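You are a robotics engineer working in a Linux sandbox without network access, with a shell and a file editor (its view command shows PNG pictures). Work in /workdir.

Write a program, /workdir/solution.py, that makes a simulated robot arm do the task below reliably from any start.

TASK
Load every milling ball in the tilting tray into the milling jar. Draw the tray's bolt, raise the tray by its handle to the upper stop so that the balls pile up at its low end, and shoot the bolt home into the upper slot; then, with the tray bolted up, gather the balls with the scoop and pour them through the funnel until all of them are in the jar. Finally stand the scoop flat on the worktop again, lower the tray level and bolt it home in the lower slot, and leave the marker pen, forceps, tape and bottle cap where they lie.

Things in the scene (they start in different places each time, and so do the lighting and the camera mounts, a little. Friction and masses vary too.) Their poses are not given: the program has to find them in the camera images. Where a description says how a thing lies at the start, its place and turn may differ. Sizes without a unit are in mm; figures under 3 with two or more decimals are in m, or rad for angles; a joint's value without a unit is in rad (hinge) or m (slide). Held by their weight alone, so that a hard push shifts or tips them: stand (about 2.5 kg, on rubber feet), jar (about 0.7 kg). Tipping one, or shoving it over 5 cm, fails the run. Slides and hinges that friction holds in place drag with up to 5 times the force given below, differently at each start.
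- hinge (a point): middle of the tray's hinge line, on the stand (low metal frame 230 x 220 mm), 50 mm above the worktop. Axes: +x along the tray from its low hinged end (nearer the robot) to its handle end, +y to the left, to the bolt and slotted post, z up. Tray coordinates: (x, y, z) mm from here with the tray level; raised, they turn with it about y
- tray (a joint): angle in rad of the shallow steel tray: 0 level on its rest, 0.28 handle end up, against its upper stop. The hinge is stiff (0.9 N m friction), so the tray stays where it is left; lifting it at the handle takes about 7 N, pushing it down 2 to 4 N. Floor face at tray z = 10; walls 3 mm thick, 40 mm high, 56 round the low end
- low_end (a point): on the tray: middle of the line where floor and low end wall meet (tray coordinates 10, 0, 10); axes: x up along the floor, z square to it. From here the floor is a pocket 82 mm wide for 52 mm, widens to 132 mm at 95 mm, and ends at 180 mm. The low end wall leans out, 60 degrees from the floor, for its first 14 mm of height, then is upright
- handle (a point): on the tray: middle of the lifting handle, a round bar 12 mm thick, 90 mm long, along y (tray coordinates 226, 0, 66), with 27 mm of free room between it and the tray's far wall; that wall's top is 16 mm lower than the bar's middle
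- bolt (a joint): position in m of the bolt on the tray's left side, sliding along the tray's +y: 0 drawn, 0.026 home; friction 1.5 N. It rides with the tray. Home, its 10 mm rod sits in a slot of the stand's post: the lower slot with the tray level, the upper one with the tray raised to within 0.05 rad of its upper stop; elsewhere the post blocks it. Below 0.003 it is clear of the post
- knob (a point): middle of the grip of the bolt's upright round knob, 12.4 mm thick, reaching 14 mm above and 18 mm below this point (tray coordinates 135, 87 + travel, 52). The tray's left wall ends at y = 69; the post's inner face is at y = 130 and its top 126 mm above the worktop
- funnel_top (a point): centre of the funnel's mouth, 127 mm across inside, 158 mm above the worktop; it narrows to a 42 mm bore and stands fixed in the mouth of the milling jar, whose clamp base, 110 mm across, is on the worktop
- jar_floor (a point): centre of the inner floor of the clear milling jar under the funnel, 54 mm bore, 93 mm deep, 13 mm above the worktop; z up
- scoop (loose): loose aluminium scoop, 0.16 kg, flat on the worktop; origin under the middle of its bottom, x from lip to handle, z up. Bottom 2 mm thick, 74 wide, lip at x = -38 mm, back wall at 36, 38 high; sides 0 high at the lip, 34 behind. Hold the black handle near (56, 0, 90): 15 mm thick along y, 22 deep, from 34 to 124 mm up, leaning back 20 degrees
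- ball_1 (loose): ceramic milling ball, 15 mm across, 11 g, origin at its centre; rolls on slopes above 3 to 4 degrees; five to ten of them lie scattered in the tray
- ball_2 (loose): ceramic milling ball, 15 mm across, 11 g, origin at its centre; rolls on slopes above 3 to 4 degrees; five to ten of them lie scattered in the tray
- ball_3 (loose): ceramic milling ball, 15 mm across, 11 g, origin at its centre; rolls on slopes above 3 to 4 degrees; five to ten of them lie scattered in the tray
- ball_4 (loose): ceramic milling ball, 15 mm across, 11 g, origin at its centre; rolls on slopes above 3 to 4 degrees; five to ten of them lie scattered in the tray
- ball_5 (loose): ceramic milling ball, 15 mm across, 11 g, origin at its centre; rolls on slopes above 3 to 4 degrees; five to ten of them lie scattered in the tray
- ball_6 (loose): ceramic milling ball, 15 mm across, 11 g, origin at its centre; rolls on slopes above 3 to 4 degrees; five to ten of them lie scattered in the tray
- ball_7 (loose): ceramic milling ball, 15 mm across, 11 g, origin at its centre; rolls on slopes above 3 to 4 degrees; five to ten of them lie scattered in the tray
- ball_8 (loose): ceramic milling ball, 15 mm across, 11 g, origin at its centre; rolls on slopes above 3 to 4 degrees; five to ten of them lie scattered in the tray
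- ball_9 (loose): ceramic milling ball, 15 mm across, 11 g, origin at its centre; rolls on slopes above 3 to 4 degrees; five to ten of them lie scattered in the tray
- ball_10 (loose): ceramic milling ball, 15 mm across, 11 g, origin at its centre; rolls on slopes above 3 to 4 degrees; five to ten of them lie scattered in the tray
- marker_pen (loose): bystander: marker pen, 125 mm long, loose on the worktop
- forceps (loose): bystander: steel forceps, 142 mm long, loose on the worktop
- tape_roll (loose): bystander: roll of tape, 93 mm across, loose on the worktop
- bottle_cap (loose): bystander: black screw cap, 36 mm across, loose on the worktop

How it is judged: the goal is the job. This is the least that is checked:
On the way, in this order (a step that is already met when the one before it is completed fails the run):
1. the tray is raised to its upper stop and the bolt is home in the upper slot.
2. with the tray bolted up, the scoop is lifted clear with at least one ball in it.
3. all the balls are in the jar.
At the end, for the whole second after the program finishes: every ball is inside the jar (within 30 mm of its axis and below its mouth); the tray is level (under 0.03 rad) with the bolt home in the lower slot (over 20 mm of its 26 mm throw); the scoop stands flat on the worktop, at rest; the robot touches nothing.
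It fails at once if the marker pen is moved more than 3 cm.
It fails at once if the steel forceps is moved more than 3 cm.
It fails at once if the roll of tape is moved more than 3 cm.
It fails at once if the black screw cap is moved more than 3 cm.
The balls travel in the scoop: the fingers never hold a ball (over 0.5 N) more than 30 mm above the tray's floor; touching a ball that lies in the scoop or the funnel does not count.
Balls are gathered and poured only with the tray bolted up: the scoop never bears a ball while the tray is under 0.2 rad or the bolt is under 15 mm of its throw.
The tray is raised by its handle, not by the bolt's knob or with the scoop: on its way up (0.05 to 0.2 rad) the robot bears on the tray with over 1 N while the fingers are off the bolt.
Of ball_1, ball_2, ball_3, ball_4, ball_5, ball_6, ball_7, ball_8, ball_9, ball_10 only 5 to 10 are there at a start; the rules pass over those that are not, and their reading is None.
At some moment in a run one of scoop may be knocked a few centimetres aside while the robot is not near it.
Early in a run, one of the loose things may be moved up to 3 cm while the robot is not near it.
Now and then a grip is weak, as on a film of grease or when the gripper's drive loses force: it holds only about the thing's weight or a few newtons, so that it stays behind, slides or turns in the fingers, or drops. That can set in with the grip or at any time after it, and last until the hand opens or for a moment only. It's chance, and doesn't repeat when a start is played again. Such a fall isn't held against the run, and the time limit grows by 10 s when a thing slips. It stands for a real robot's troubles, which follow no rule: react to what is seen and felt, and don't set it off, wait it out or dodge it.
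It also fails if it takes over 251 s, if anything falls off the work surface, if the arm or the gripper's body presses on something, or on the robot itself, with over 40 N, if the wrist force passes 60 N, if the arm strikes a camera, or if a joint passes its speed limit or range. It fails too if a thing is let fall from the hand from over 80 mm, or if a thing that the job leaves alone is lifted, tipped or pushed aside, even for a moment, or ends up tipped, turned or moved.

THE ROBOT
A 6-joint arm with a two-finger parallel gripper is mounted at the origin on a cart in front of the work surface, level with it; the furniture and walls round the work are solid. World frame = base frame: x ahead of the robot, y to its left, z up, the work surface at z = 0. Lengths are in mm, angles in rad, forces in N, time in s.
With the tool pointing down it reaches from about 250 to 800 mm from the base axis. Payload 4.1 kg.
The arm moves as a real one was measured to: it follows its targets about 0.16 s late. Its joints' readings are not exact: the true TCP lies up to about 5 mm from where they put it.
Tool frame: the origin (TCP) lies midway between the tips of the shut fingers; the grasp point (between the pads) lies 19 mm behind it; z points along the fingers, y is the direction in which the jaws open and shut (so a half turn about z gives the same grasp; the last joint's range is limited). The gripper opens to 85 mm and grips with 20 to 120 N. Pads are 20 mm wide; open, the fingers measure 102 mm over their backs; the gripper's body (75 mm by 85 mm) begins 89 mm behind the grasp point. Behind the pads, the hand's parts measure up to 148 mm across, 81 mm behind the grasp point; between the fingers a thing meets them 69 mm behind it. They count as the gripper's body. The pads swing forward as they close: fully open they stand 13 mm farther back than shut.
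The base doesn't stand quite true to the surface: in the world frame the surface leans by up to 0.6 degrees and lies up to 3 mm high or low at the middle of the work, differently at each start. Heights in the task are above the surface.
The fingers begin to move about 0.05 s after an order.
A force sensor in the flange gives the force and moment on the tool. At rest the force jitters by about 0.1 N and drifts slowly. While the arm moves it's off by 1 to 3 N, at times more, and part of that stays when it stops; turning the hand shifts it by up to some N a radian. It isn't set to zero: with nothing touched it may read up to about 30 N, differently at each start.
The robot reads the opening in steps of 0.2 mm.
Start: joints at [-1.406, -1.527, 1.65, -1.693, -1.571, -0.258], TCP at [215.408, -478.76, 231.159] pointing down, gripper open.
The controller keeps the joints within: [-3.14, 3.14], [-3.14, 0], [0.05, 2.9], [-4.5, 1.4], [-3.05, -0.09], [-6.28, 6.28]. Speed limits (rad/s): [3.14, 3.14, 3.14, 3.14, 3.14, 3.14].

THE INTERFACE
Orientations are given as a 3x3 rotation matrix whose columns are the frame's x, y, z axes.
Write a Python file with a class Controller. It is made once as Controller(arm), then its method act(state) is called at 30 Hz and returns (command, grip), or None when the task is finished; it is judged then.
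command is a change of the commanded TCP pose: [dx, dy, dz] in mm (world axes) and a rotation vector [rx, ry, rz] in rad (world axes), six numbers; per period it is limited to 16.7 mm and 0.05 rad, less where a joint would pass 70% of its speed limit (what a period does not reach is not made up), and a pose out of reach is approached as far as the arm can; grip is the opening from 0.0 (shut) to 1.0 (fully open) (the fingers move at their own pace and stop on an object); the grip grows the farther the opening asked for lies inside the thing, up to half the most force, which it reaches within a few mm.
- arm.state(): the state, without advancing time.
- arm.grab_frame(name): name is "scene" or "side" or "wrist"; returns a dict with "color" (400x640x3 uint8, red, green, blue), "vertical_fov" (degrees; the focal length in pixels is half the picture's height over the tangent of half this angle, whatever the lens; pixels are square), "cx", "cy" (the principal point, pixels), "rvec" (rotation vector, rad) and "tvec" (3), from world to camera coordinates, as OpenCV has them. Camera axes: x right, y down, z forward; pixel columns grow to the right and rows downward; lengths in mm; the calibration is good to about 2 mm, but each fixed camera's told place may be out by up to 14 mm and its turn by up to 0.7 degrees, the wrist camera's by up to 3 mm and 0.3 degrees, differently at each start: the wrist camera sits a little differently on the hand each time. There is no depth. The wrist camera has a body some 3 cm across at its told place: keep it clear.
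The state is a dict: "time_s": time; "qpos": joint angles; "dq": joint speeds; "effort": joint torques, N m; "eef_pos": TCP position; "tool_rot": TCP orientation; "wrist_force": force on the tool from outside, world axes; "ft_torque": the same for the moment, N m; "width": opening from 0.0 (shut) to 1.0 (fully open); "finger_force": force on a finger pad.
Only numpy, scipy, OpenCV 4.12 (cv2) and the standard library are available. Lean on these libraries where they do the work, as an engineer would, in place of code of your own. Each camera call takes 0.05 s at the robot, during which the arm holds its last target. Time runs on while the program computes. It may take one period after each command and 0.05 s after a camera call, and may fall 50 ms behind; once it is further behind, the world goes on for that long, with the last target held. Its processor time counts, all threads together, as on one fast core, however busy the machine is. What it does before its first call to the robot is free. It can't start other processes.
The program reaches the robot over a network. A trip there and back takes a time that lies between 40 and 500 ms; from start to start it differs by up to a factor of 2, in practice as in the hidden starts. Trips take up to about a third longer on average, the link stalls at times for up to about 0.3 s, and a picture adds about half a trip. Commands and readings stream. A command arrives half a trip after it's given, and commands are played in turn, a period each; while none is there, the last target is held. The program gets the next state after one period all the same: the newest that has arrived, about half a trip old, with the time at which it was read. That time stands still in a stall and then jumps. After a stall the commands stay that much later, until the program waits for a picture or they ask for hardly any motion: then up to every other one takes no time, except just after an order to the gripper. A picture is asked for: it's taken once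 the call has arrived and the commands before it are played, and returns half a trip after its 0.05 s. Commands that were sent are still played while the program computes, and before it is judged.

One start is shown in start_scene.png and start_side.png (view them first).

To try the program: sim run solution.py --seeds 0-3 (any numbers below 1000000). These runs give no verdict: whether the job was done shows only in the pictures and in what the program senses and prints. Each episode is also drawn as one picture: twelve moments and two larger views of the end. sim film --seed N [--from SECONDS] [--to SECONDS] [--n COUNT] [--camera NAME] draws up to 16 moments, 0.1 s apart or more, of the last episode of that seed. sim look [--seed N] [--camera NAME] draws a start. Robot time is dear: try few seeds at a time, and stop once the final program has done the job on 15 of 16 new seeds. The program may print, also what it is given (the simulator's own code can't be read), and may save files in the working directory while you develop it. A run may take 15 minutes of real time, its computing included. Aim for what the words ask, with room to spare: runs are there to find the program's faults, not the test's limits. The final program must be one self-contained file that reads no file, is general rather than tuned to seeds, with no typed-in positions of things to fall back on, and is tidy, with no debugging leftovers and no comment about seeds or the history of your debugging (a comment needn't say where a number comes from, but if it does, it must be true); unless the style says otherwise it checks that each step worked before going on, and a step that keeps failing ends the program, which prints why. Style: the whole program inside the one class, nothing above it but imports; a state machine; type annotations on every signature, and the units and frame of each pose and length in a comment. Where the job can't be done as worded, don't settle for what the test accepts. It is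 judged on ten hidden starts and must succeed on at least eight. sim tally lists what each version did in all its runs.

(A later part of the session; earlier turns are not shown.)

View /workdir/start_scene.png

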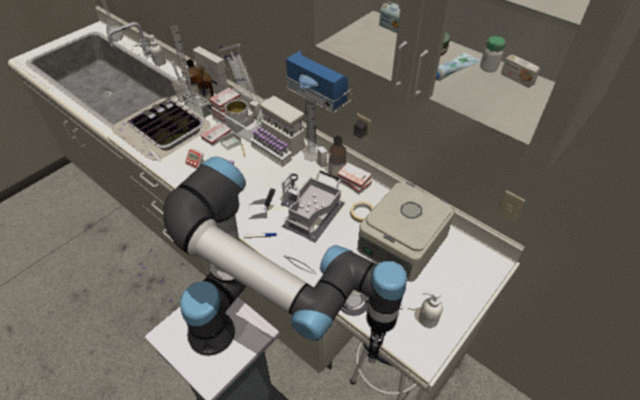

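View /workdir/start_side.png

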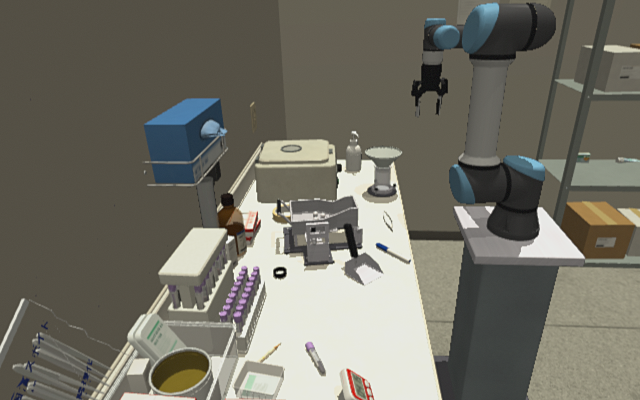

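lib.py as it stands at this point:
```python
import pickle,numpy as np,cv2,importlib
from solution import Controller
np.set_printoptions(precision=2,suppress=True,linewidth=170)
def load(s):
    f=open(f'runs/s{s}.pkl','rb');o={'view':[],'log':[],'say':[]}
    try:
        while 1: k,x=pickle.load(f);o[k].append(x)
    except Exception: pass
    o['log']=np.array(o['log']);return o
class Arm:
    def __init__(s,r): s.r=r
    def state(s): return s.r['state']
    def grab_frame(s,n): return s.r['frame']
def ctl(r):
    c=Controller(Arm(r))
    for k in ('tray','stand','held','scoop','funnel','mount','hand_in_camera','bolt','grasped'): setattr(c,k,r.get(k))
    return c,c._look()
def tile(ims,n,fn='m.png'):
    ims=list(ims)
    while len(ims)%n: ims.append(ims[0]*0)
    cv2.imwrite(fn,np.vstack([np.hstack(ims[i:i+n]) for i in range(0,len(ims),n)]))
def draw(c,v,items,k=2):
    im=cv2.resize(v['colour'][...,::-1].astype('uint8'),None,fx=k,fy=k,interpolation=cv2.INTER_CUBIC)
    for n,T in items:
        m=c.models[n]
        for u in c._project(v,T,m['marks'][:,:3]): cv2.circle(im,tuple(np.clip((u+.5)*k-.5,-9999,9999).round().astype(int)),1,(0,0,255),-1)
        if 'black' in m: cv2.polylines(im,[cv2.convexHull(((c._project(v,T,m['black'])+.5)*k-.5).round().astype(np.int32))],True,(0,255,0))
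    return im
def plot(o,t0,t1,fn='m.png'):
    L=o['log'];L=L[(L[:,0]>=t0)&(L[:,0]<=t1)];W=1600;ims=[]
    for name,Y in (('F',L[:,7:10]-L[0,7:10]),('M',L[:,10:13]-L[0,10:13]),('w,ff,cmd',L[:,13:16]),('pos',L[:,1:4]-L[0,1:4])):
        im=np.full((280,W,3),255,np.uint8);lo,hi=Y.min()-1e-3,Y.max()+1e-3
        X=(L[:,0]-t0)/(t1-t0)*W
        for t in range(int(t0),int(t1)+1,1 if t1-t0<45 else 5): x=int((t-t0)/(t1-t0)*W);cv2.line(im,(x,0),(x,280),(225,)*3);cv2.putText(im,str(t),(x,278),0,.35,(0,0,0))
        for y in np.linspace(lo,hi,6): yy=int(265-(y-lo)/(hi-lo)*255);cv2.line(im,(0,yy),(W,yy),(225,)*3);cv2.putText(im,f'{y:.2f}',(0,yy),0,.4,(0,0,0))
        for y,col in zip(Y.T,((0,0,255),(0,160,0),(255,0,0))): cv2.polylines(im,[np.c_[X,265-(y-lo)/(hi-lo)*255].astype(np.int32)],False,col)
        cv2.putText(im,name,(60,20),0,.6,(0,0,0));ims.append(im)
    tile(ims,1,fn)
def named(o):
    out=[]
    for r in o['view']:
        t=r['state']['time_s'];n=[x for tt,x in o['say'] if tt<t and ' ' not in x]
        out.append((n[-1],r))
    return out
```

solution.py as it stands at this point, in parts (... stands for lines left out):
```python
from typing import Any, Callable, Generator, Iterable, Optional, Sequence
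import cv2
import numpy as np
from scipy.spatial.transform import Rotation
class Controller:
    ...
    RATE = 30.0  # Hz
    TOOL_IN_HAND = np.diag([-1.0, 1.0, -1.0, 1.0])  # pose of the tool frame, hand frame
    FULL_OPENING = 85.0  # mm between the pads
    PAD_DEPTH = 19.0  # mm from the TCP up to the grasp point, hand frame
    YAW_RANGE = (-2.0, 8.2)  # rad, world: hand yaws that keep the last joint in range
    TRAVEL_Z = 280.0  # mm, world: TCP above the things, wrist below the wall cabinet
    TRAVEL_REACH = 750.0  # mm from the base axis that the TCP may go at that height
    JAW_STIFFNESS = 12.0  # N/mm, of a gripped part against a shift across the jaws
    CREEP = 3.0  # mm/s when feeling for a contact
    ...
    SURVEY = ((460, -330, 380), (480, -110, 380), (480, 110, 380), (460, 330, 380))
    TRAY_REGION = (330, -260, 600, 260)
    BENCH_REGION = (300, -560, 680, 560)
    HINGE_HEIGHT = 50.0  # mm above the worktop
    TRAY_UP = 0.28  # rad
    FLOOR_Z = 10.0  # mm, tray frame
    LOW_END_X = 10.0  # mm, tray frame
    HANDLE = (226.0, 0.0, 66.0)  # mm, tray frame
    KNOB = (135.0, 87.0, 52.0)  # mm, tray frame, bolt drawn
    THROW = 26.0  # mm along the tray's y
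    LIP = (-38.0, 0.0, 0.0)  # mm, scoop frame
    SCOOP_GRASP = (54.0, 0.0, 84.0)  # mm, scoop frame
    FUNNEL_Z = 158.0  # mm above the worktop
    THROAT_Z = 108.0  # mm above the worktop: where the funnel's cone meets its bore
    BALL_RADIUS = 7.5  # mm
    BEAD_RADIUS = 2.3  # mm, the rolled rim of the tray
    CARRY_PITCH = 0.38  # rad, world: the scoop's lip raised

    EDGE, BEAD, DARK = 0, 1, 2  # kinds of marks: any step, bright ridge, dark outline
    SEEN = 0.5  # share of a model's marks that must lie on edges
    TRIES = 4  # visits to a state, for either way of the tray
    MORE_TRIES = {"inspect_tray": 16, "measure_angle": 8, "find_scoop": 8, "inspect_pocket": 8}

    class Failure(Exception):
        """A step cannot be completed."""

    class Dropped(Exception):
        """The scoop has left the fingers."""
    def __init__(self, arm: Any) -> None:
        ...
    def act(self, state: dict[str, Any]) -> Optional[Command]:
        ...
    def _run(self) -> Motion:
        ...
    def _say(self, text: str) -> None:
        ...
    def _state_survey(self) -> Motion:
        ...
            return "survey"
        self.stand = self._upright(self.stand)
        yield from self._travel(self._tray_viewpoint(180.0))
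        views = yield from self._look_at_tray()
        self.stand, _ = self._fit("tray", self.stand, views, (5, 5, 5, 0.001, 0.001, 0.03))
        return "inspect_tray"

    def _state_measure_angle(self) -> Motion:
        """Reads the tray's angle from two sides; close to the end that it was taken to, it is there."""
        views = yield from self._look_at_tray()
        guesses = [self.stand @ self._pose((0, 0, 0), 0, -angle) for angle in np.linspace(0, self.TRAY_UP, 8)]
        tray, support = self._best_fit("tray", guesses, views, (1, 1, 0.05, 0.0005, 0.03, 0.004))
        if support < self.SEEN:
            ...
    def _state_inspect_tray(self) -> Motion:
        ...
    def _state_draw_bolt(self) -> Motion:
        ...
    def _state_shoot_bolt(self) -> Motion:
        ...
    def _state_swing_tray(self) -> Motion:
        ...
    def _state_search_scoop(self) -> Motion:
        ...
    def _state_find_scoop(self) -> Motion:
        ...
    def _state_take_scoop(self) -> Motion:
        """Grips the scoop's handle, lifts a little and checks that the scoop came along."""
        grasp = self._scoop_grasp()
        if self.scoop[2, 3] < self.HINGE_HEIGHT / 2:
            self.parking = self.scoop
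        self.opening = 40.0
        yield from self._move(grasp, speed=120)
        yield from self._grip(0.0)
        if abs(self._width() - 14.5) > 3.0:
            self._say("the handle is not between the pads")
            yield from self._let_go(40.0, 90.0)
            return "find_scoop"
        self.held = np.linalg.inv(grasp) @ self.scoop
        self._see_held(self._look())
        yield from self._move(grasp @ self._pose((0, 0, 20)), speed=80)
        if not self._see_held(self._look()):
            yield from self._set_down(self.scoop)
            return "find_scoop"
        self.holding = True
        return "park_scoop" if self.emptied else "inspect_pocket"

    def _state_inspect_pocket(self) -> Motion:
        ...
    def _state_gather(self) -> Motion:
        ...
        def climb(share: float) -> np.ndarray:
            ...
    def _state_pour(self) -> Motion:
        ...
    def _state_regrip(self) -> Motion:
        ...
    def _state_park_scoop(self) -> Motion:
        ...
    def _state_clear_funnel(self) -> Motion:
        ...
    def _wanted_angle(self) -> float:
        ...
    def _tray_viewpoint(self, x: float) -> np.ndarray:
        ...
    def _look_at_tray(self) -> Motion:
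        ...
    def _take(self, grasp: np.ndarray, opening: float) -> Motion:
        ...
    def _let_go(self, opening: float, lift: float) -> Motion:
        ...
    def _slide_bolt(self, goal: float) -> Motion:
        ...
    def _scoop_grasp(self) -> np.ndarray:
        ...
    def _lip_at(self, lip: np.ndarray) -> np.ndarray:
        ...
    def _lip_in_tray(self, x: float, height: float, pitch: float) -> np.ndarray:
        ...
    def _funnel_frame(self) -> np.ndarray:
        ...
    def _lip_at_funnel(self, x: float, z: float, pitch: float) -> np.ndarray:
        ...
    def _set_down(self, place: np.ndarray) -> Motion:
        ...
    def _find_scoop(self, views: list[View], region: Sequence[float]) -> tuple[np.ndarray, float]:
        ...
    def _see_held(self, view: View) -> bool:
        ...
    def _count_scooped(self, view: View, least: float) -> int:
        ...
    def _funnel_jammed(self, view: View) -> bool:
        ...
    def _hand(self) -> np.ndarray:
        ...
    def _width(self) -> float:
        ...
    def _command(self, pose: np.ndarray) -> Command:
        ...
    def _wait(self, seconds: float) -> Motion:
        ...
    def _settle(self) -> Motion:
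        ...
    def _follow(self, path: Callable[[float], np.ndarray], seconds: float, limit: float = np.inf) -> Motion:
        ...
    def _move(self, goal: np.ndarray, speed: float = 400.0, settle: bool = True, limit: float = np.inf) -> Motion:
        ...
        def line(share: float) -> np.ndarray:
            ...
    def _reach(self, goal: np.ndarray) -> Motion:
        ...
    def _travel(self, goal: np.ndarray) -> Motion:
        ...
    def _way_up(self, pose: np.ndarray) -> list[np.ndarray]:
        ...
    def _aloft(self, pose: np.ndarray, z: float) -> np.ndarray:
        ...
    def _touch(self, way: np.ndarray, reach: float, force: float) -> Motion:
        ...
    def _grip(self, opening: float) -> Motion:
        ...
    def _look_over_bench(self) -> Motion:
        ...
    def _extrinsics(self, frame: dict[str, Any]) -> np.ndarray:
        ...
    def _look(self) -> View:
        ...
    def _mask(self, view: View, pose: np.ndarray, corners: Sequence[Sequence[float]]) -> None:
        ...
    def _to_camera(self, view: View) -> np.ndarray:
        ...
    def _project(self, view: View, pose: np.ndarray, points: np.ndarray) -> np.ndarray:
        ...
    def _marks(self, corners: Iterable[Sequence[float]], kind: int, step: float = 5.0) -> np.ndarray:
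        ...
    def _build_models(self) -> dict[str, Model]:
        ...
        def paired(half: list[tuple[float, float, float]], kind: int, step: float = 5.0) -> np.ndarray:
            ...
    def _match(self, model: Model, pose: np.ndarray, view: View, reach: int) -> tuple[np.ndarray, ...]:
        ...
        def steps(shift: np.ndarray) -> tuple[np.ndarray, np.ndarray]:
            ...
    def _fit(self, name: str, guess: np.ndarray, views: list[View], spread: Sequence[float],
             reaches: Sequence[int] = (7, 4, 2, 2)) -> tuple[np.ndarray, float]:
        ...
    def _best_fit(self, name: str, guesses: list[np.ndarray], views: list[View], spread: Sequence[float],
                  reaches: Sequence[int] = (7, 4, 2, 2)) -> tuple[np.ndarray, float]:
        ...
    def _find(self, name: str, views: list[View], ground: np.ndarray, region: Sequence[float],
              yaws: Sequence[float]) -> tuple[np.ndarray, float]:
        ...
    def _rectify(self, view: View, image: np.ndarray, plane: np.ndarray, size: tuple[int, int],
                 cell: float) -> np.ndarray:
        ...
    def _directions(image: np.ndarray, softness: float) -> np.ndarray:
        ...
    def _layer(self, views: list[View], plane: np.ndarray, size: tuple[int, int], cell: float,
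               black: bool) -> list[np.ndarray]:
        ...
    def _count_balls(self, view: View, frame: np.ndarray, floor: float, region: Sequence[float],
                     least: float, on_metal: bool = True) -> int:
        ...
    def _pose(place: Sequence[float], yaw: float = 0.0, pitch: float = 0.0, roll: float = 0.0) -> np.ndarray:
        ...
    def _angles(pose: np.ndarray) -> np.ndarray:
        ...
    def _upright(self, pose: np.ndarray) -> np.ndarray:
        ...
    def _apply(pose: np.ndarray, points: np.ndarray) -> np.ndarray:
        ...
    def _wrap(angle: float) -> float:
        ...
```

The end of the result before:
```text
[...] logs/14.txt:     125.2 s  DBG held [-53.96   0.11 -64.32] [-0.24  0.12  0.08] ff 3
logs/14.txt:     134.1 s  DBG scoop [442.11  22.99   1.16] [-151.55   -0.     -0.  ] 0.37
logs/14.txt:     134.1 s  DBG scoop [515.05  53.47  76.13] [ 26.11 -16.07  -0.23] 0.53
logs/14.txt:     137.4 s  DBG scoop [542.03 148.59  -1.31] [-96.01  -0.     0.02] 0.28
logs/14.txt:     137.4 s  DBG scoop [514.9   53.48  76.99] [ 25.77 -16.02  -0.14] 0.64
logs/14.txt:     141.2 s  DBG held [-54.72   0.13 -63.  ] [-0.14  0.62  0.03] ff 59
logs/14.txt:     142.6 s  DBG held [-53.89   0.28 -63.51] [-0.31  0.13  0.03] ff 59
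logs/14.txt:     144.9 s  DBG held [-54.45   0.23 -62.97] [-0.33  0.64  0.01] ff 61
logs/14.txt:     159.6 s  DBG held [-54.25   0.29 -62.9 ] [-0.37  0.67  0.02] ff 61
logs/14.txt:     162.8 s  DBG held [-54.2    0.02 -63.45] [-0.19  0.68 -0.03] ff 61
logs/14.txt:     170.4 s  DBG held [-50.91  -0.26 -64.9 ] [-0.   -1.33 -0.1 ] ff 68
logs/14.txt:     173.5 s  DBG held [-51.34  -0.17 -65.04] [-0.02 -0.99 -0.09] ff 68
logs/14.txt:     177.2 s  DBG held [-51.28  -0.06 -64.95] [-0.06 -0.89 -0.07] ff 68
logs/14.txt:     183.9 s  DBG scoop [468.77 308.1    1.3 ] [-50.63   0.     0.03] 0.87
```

```bash
cd /workdir; sed -i "s/,'grasped'): setattr/): setattr/" lib.py; python3 -c "
from lib import *
def two(l,fn):
  ims=[]
  for s,a,b in l: plot(load(s),a,b,'a.png');ims.append(cv2.resize(cv2.imread('a.png'),(1000,800),interpolation=cv2.INTER_AREA))
  tile(ims,2,fn)
two([(14,29,50),(14,81,94),(12,43,64),(12,177,197)],'m2.png')
N=named(load(12));M=named(load(14))
tile([r['frame']['color'][...,::-1] for r in [x[1] for x in N[:3]]+[r for n,r in M if n in('inspect_pocket','gather')][:2]+[r for n,r in M if n=='measure_angle'][:1]],3)"
```

View /workdir/m.png

View /workdir/m2.png

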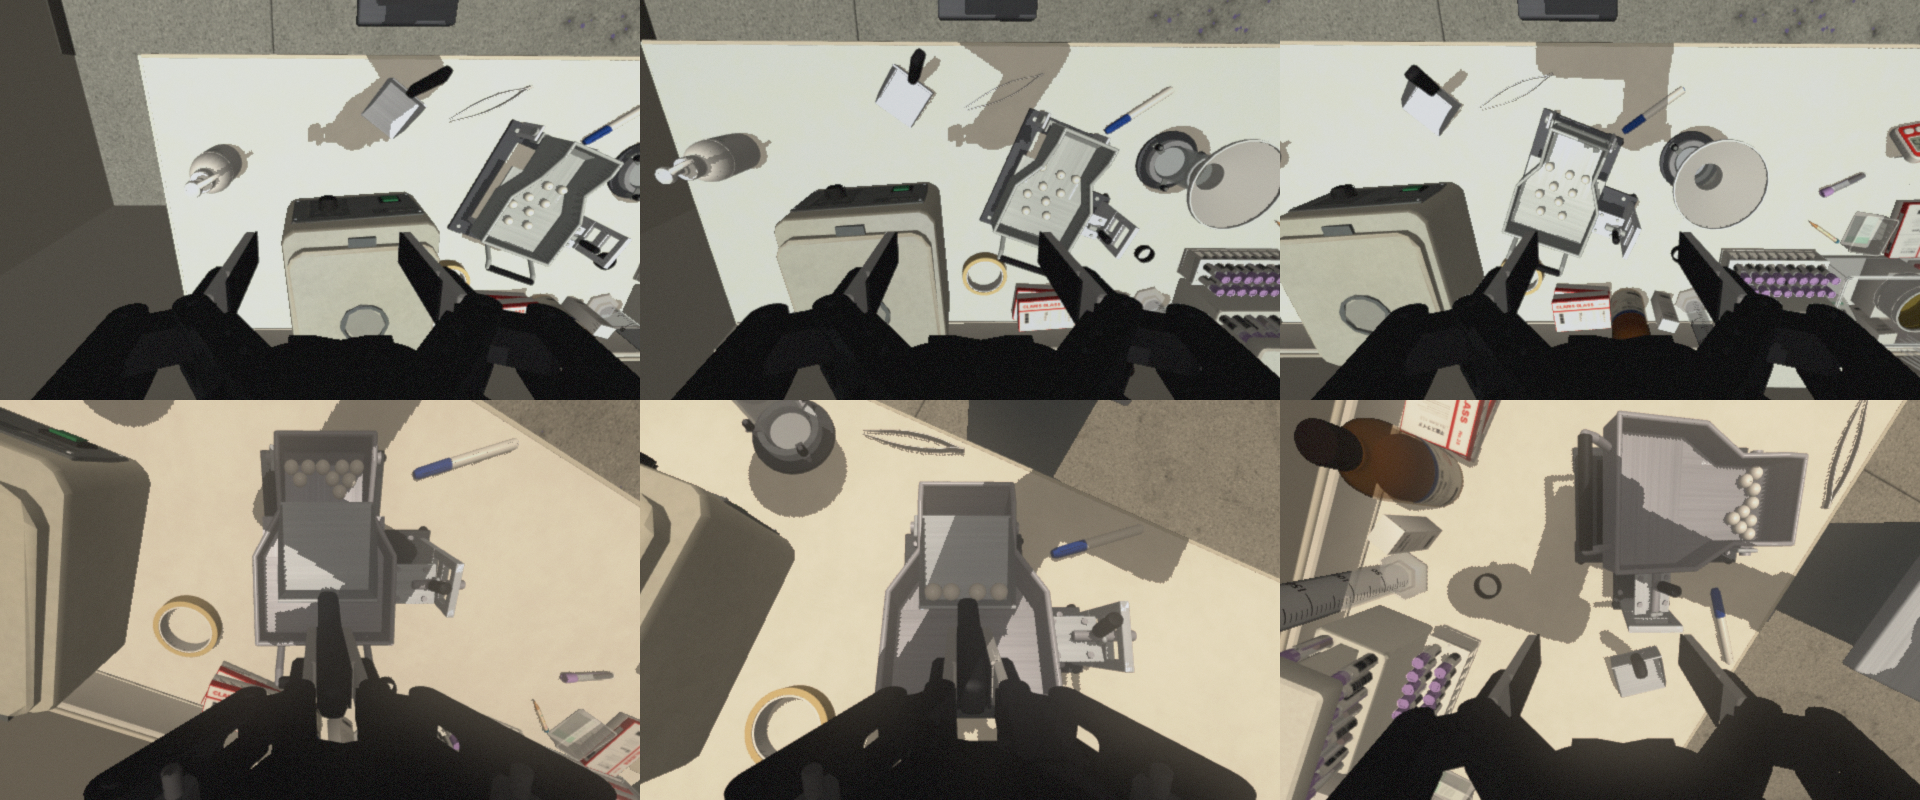

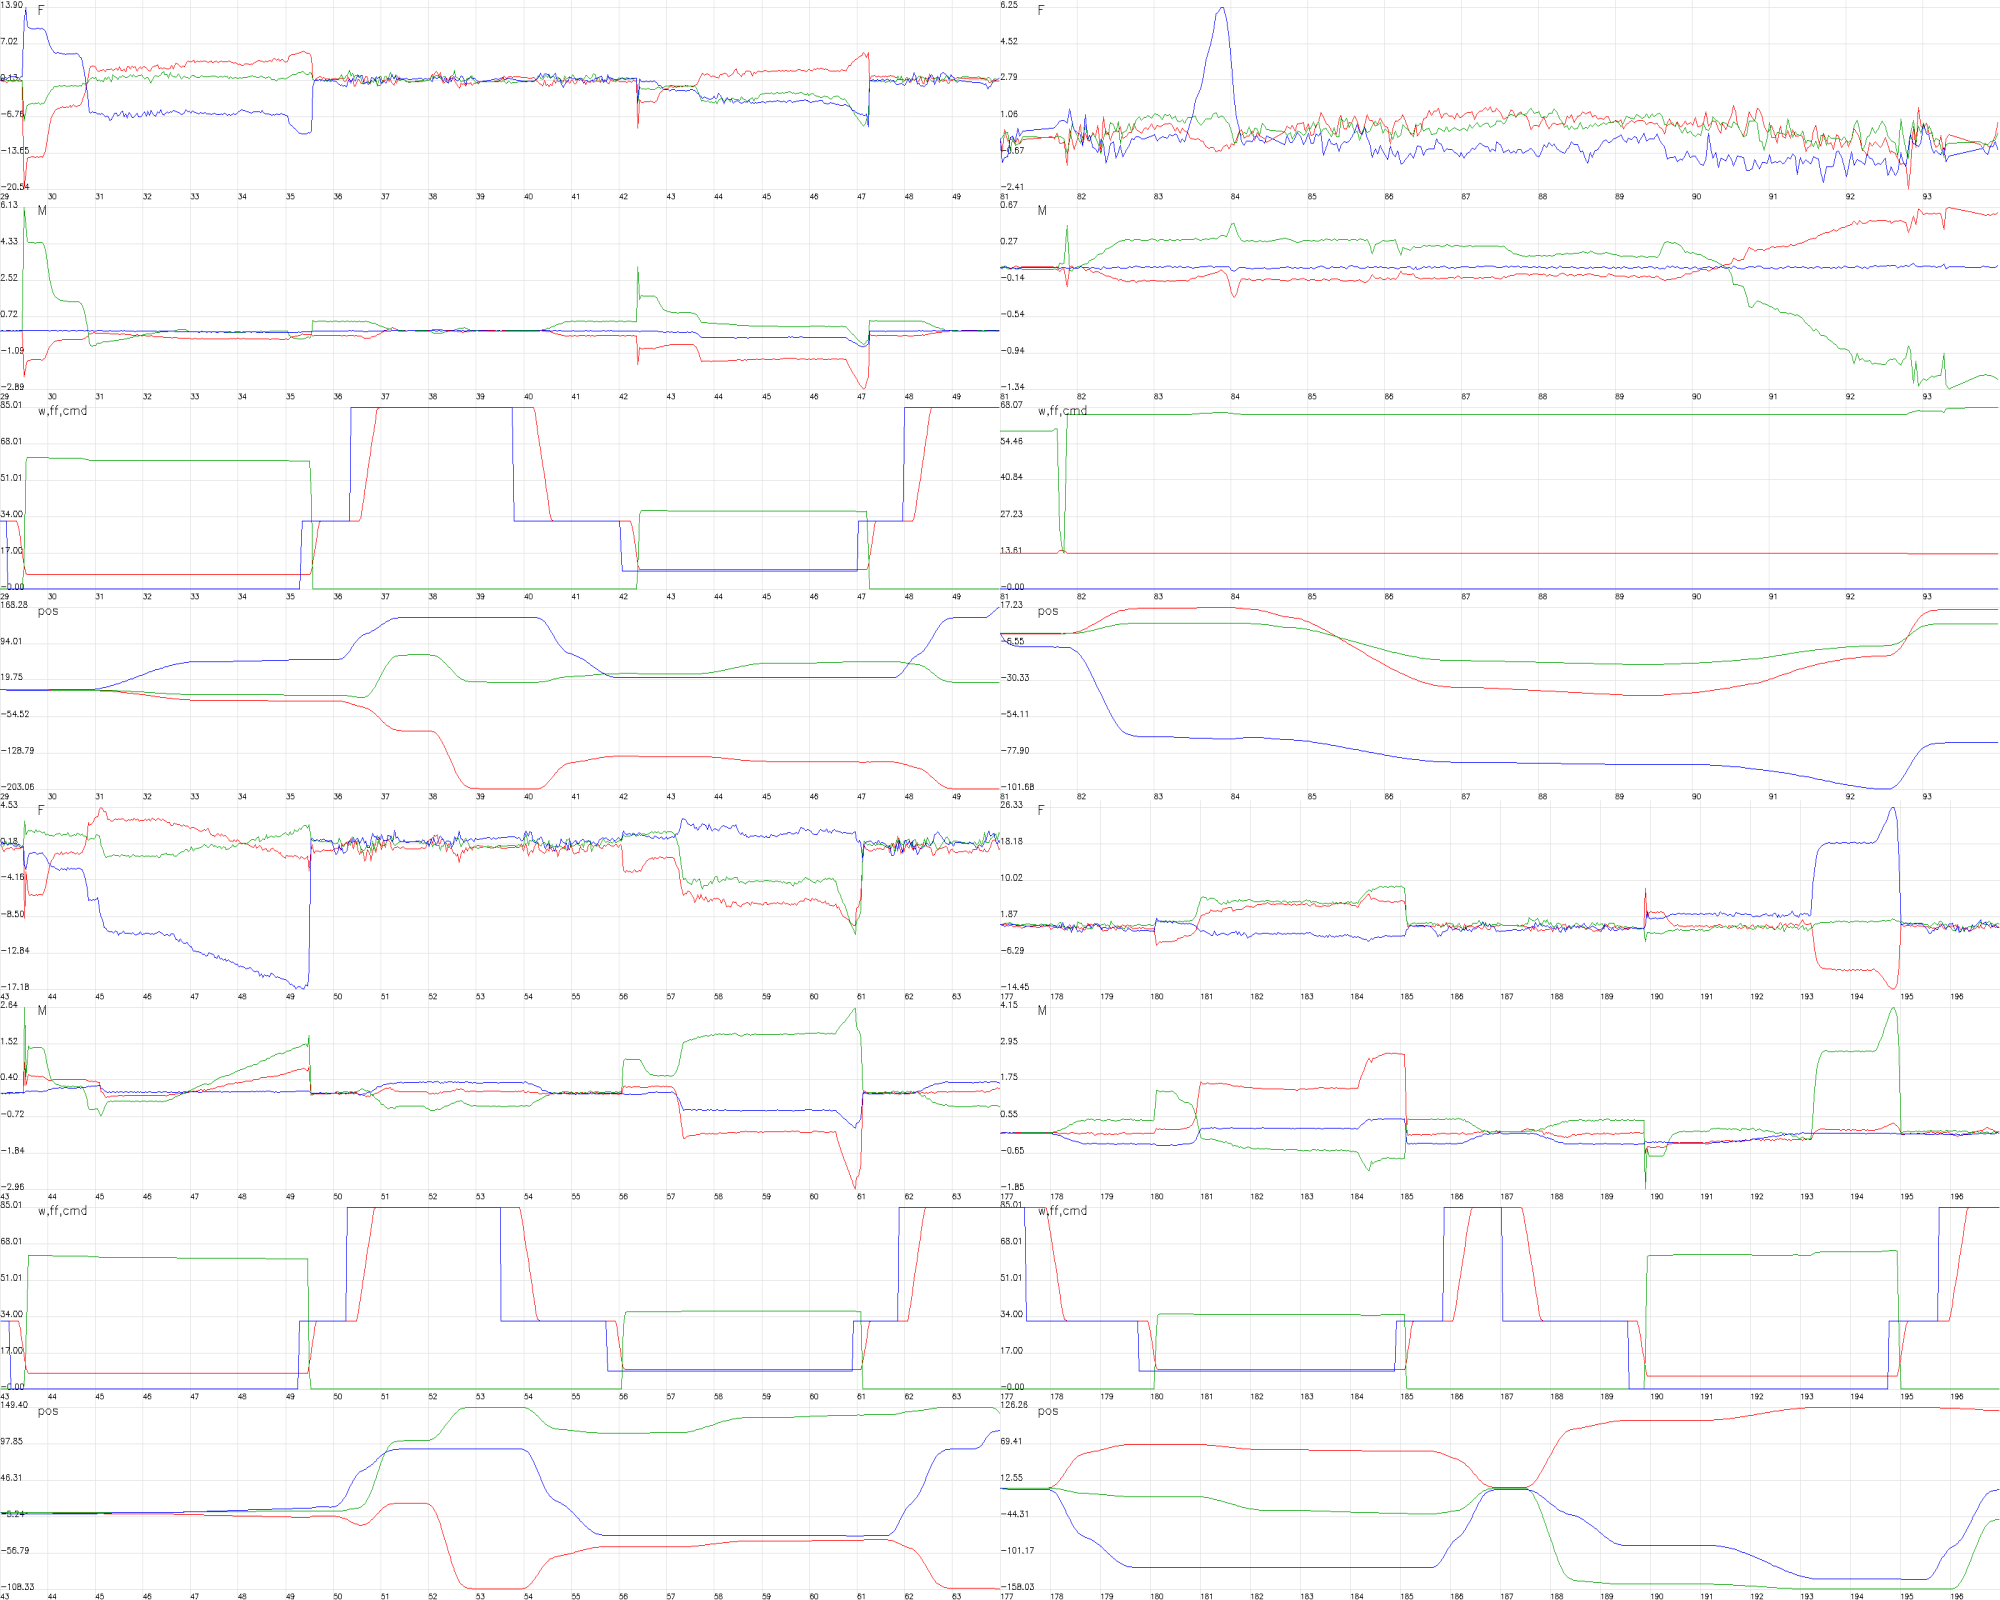

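```bash
cd /workdir; python3 -c "
from lib import *
for s in (1,2,3,4,5,6,7,8,9,12,14):
  o=load(s);L=o['log'];out=[];X=o['view'][7]['stand'][:3,0]
  for t,n in o['say']:
    if n in('swing_tray','draw_bolt','shoot_bolt'):
      M=L[(L[:,0]>t)&(L[:,0]<t+10)];i=np.argmax(M[:,14]>15);out.append(f'{n[:2]}{(M[i+4:i+7,7:10].mean(0)-M[i-4,7:10])@X:6.1f}')
  print(s,*out)
N=named(load(12));c,_=ctl(N[5][1]);vs=[ctl(N[i][1])[1] for i in range(4)]
for sub in ([0],[1],[2],[0,1],[1,2,3],[0,1,2,3]):
  T,q=c._find('scoop',[vs[i] for i in sub],np.eye(4),c.BENCH_REGION,np.arange(0,6.28,.17));print(sub,T[:3,3],np.degrees(c._angles(T))[0],q)
"
```

```text
1 dr -11.9 sw -15.7 sh  -4.5 dr  -4.2 sw  -3.8 sh -13.1
2 dr  -8.9 sw  -8.5 sh  -2.1 dr  -2.1 sw  -0.5 sh  -9.1
3 dr -11.7 sw -13.8 sh  -4.3 dr  -4.6 sw  -3.5 sh -13.4
4 dr  -1.5 sw  -8.9 sh  -4.2 dr  -3.7 sw  -1.1 sh  -9.8
5 dr  -8.9 sw  -7.8 sh  -2.9 dr  -3.4 sw   0.3 sh  -8.9
6 dr -12.6 sw -15.9 sh  -4.9 dr  -3.6 sw  -1.6 sh -12.5
7 dr -10.3 sw  -9.3 sh  -4.1 dr  -2.9 sw  -3.8 sh -12.1
8 dr  -5.2 sw  -6.3 sh  -3.3 dr  -3.2 sw  -0.5 sh  -7.0
9 dr  -6.9 sw  -9.0 sh  -3.5 dr  -3.1 sw  -2.3 sh  -7.5
12 dr -11.1 sw -11.0 sw  -5.8 sh  -3.3 dr  -2.9 sw   3.6 sh -12.5
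14 dr -12.9 sw -15.0 sh  -4.5 dr  -3.4 sw  -2.0 sh -12.0
[0] [ 413.12 -206.03   -2.51] 144.8079424959684 0.9393430948257446
[1] [ 410.35 -208.     -4.37] 143.19305418007963 0.8402877449989319
[2] [ 425.77 -185.29    0.72] 136.3963520677833 0.806318998336792
[0, 1] [ 412.76 -206.8     0.06] 144.8029759069845 0.8247458934783936
[1, 2, 3] [ 611.33 -369.04    0.52] 139.13946717329355 0.28165045380592346
[0, 1, 2, 3] [ 573.02 -369.59    5.5 ] 101.50495543023511 0.26848742365837097
```

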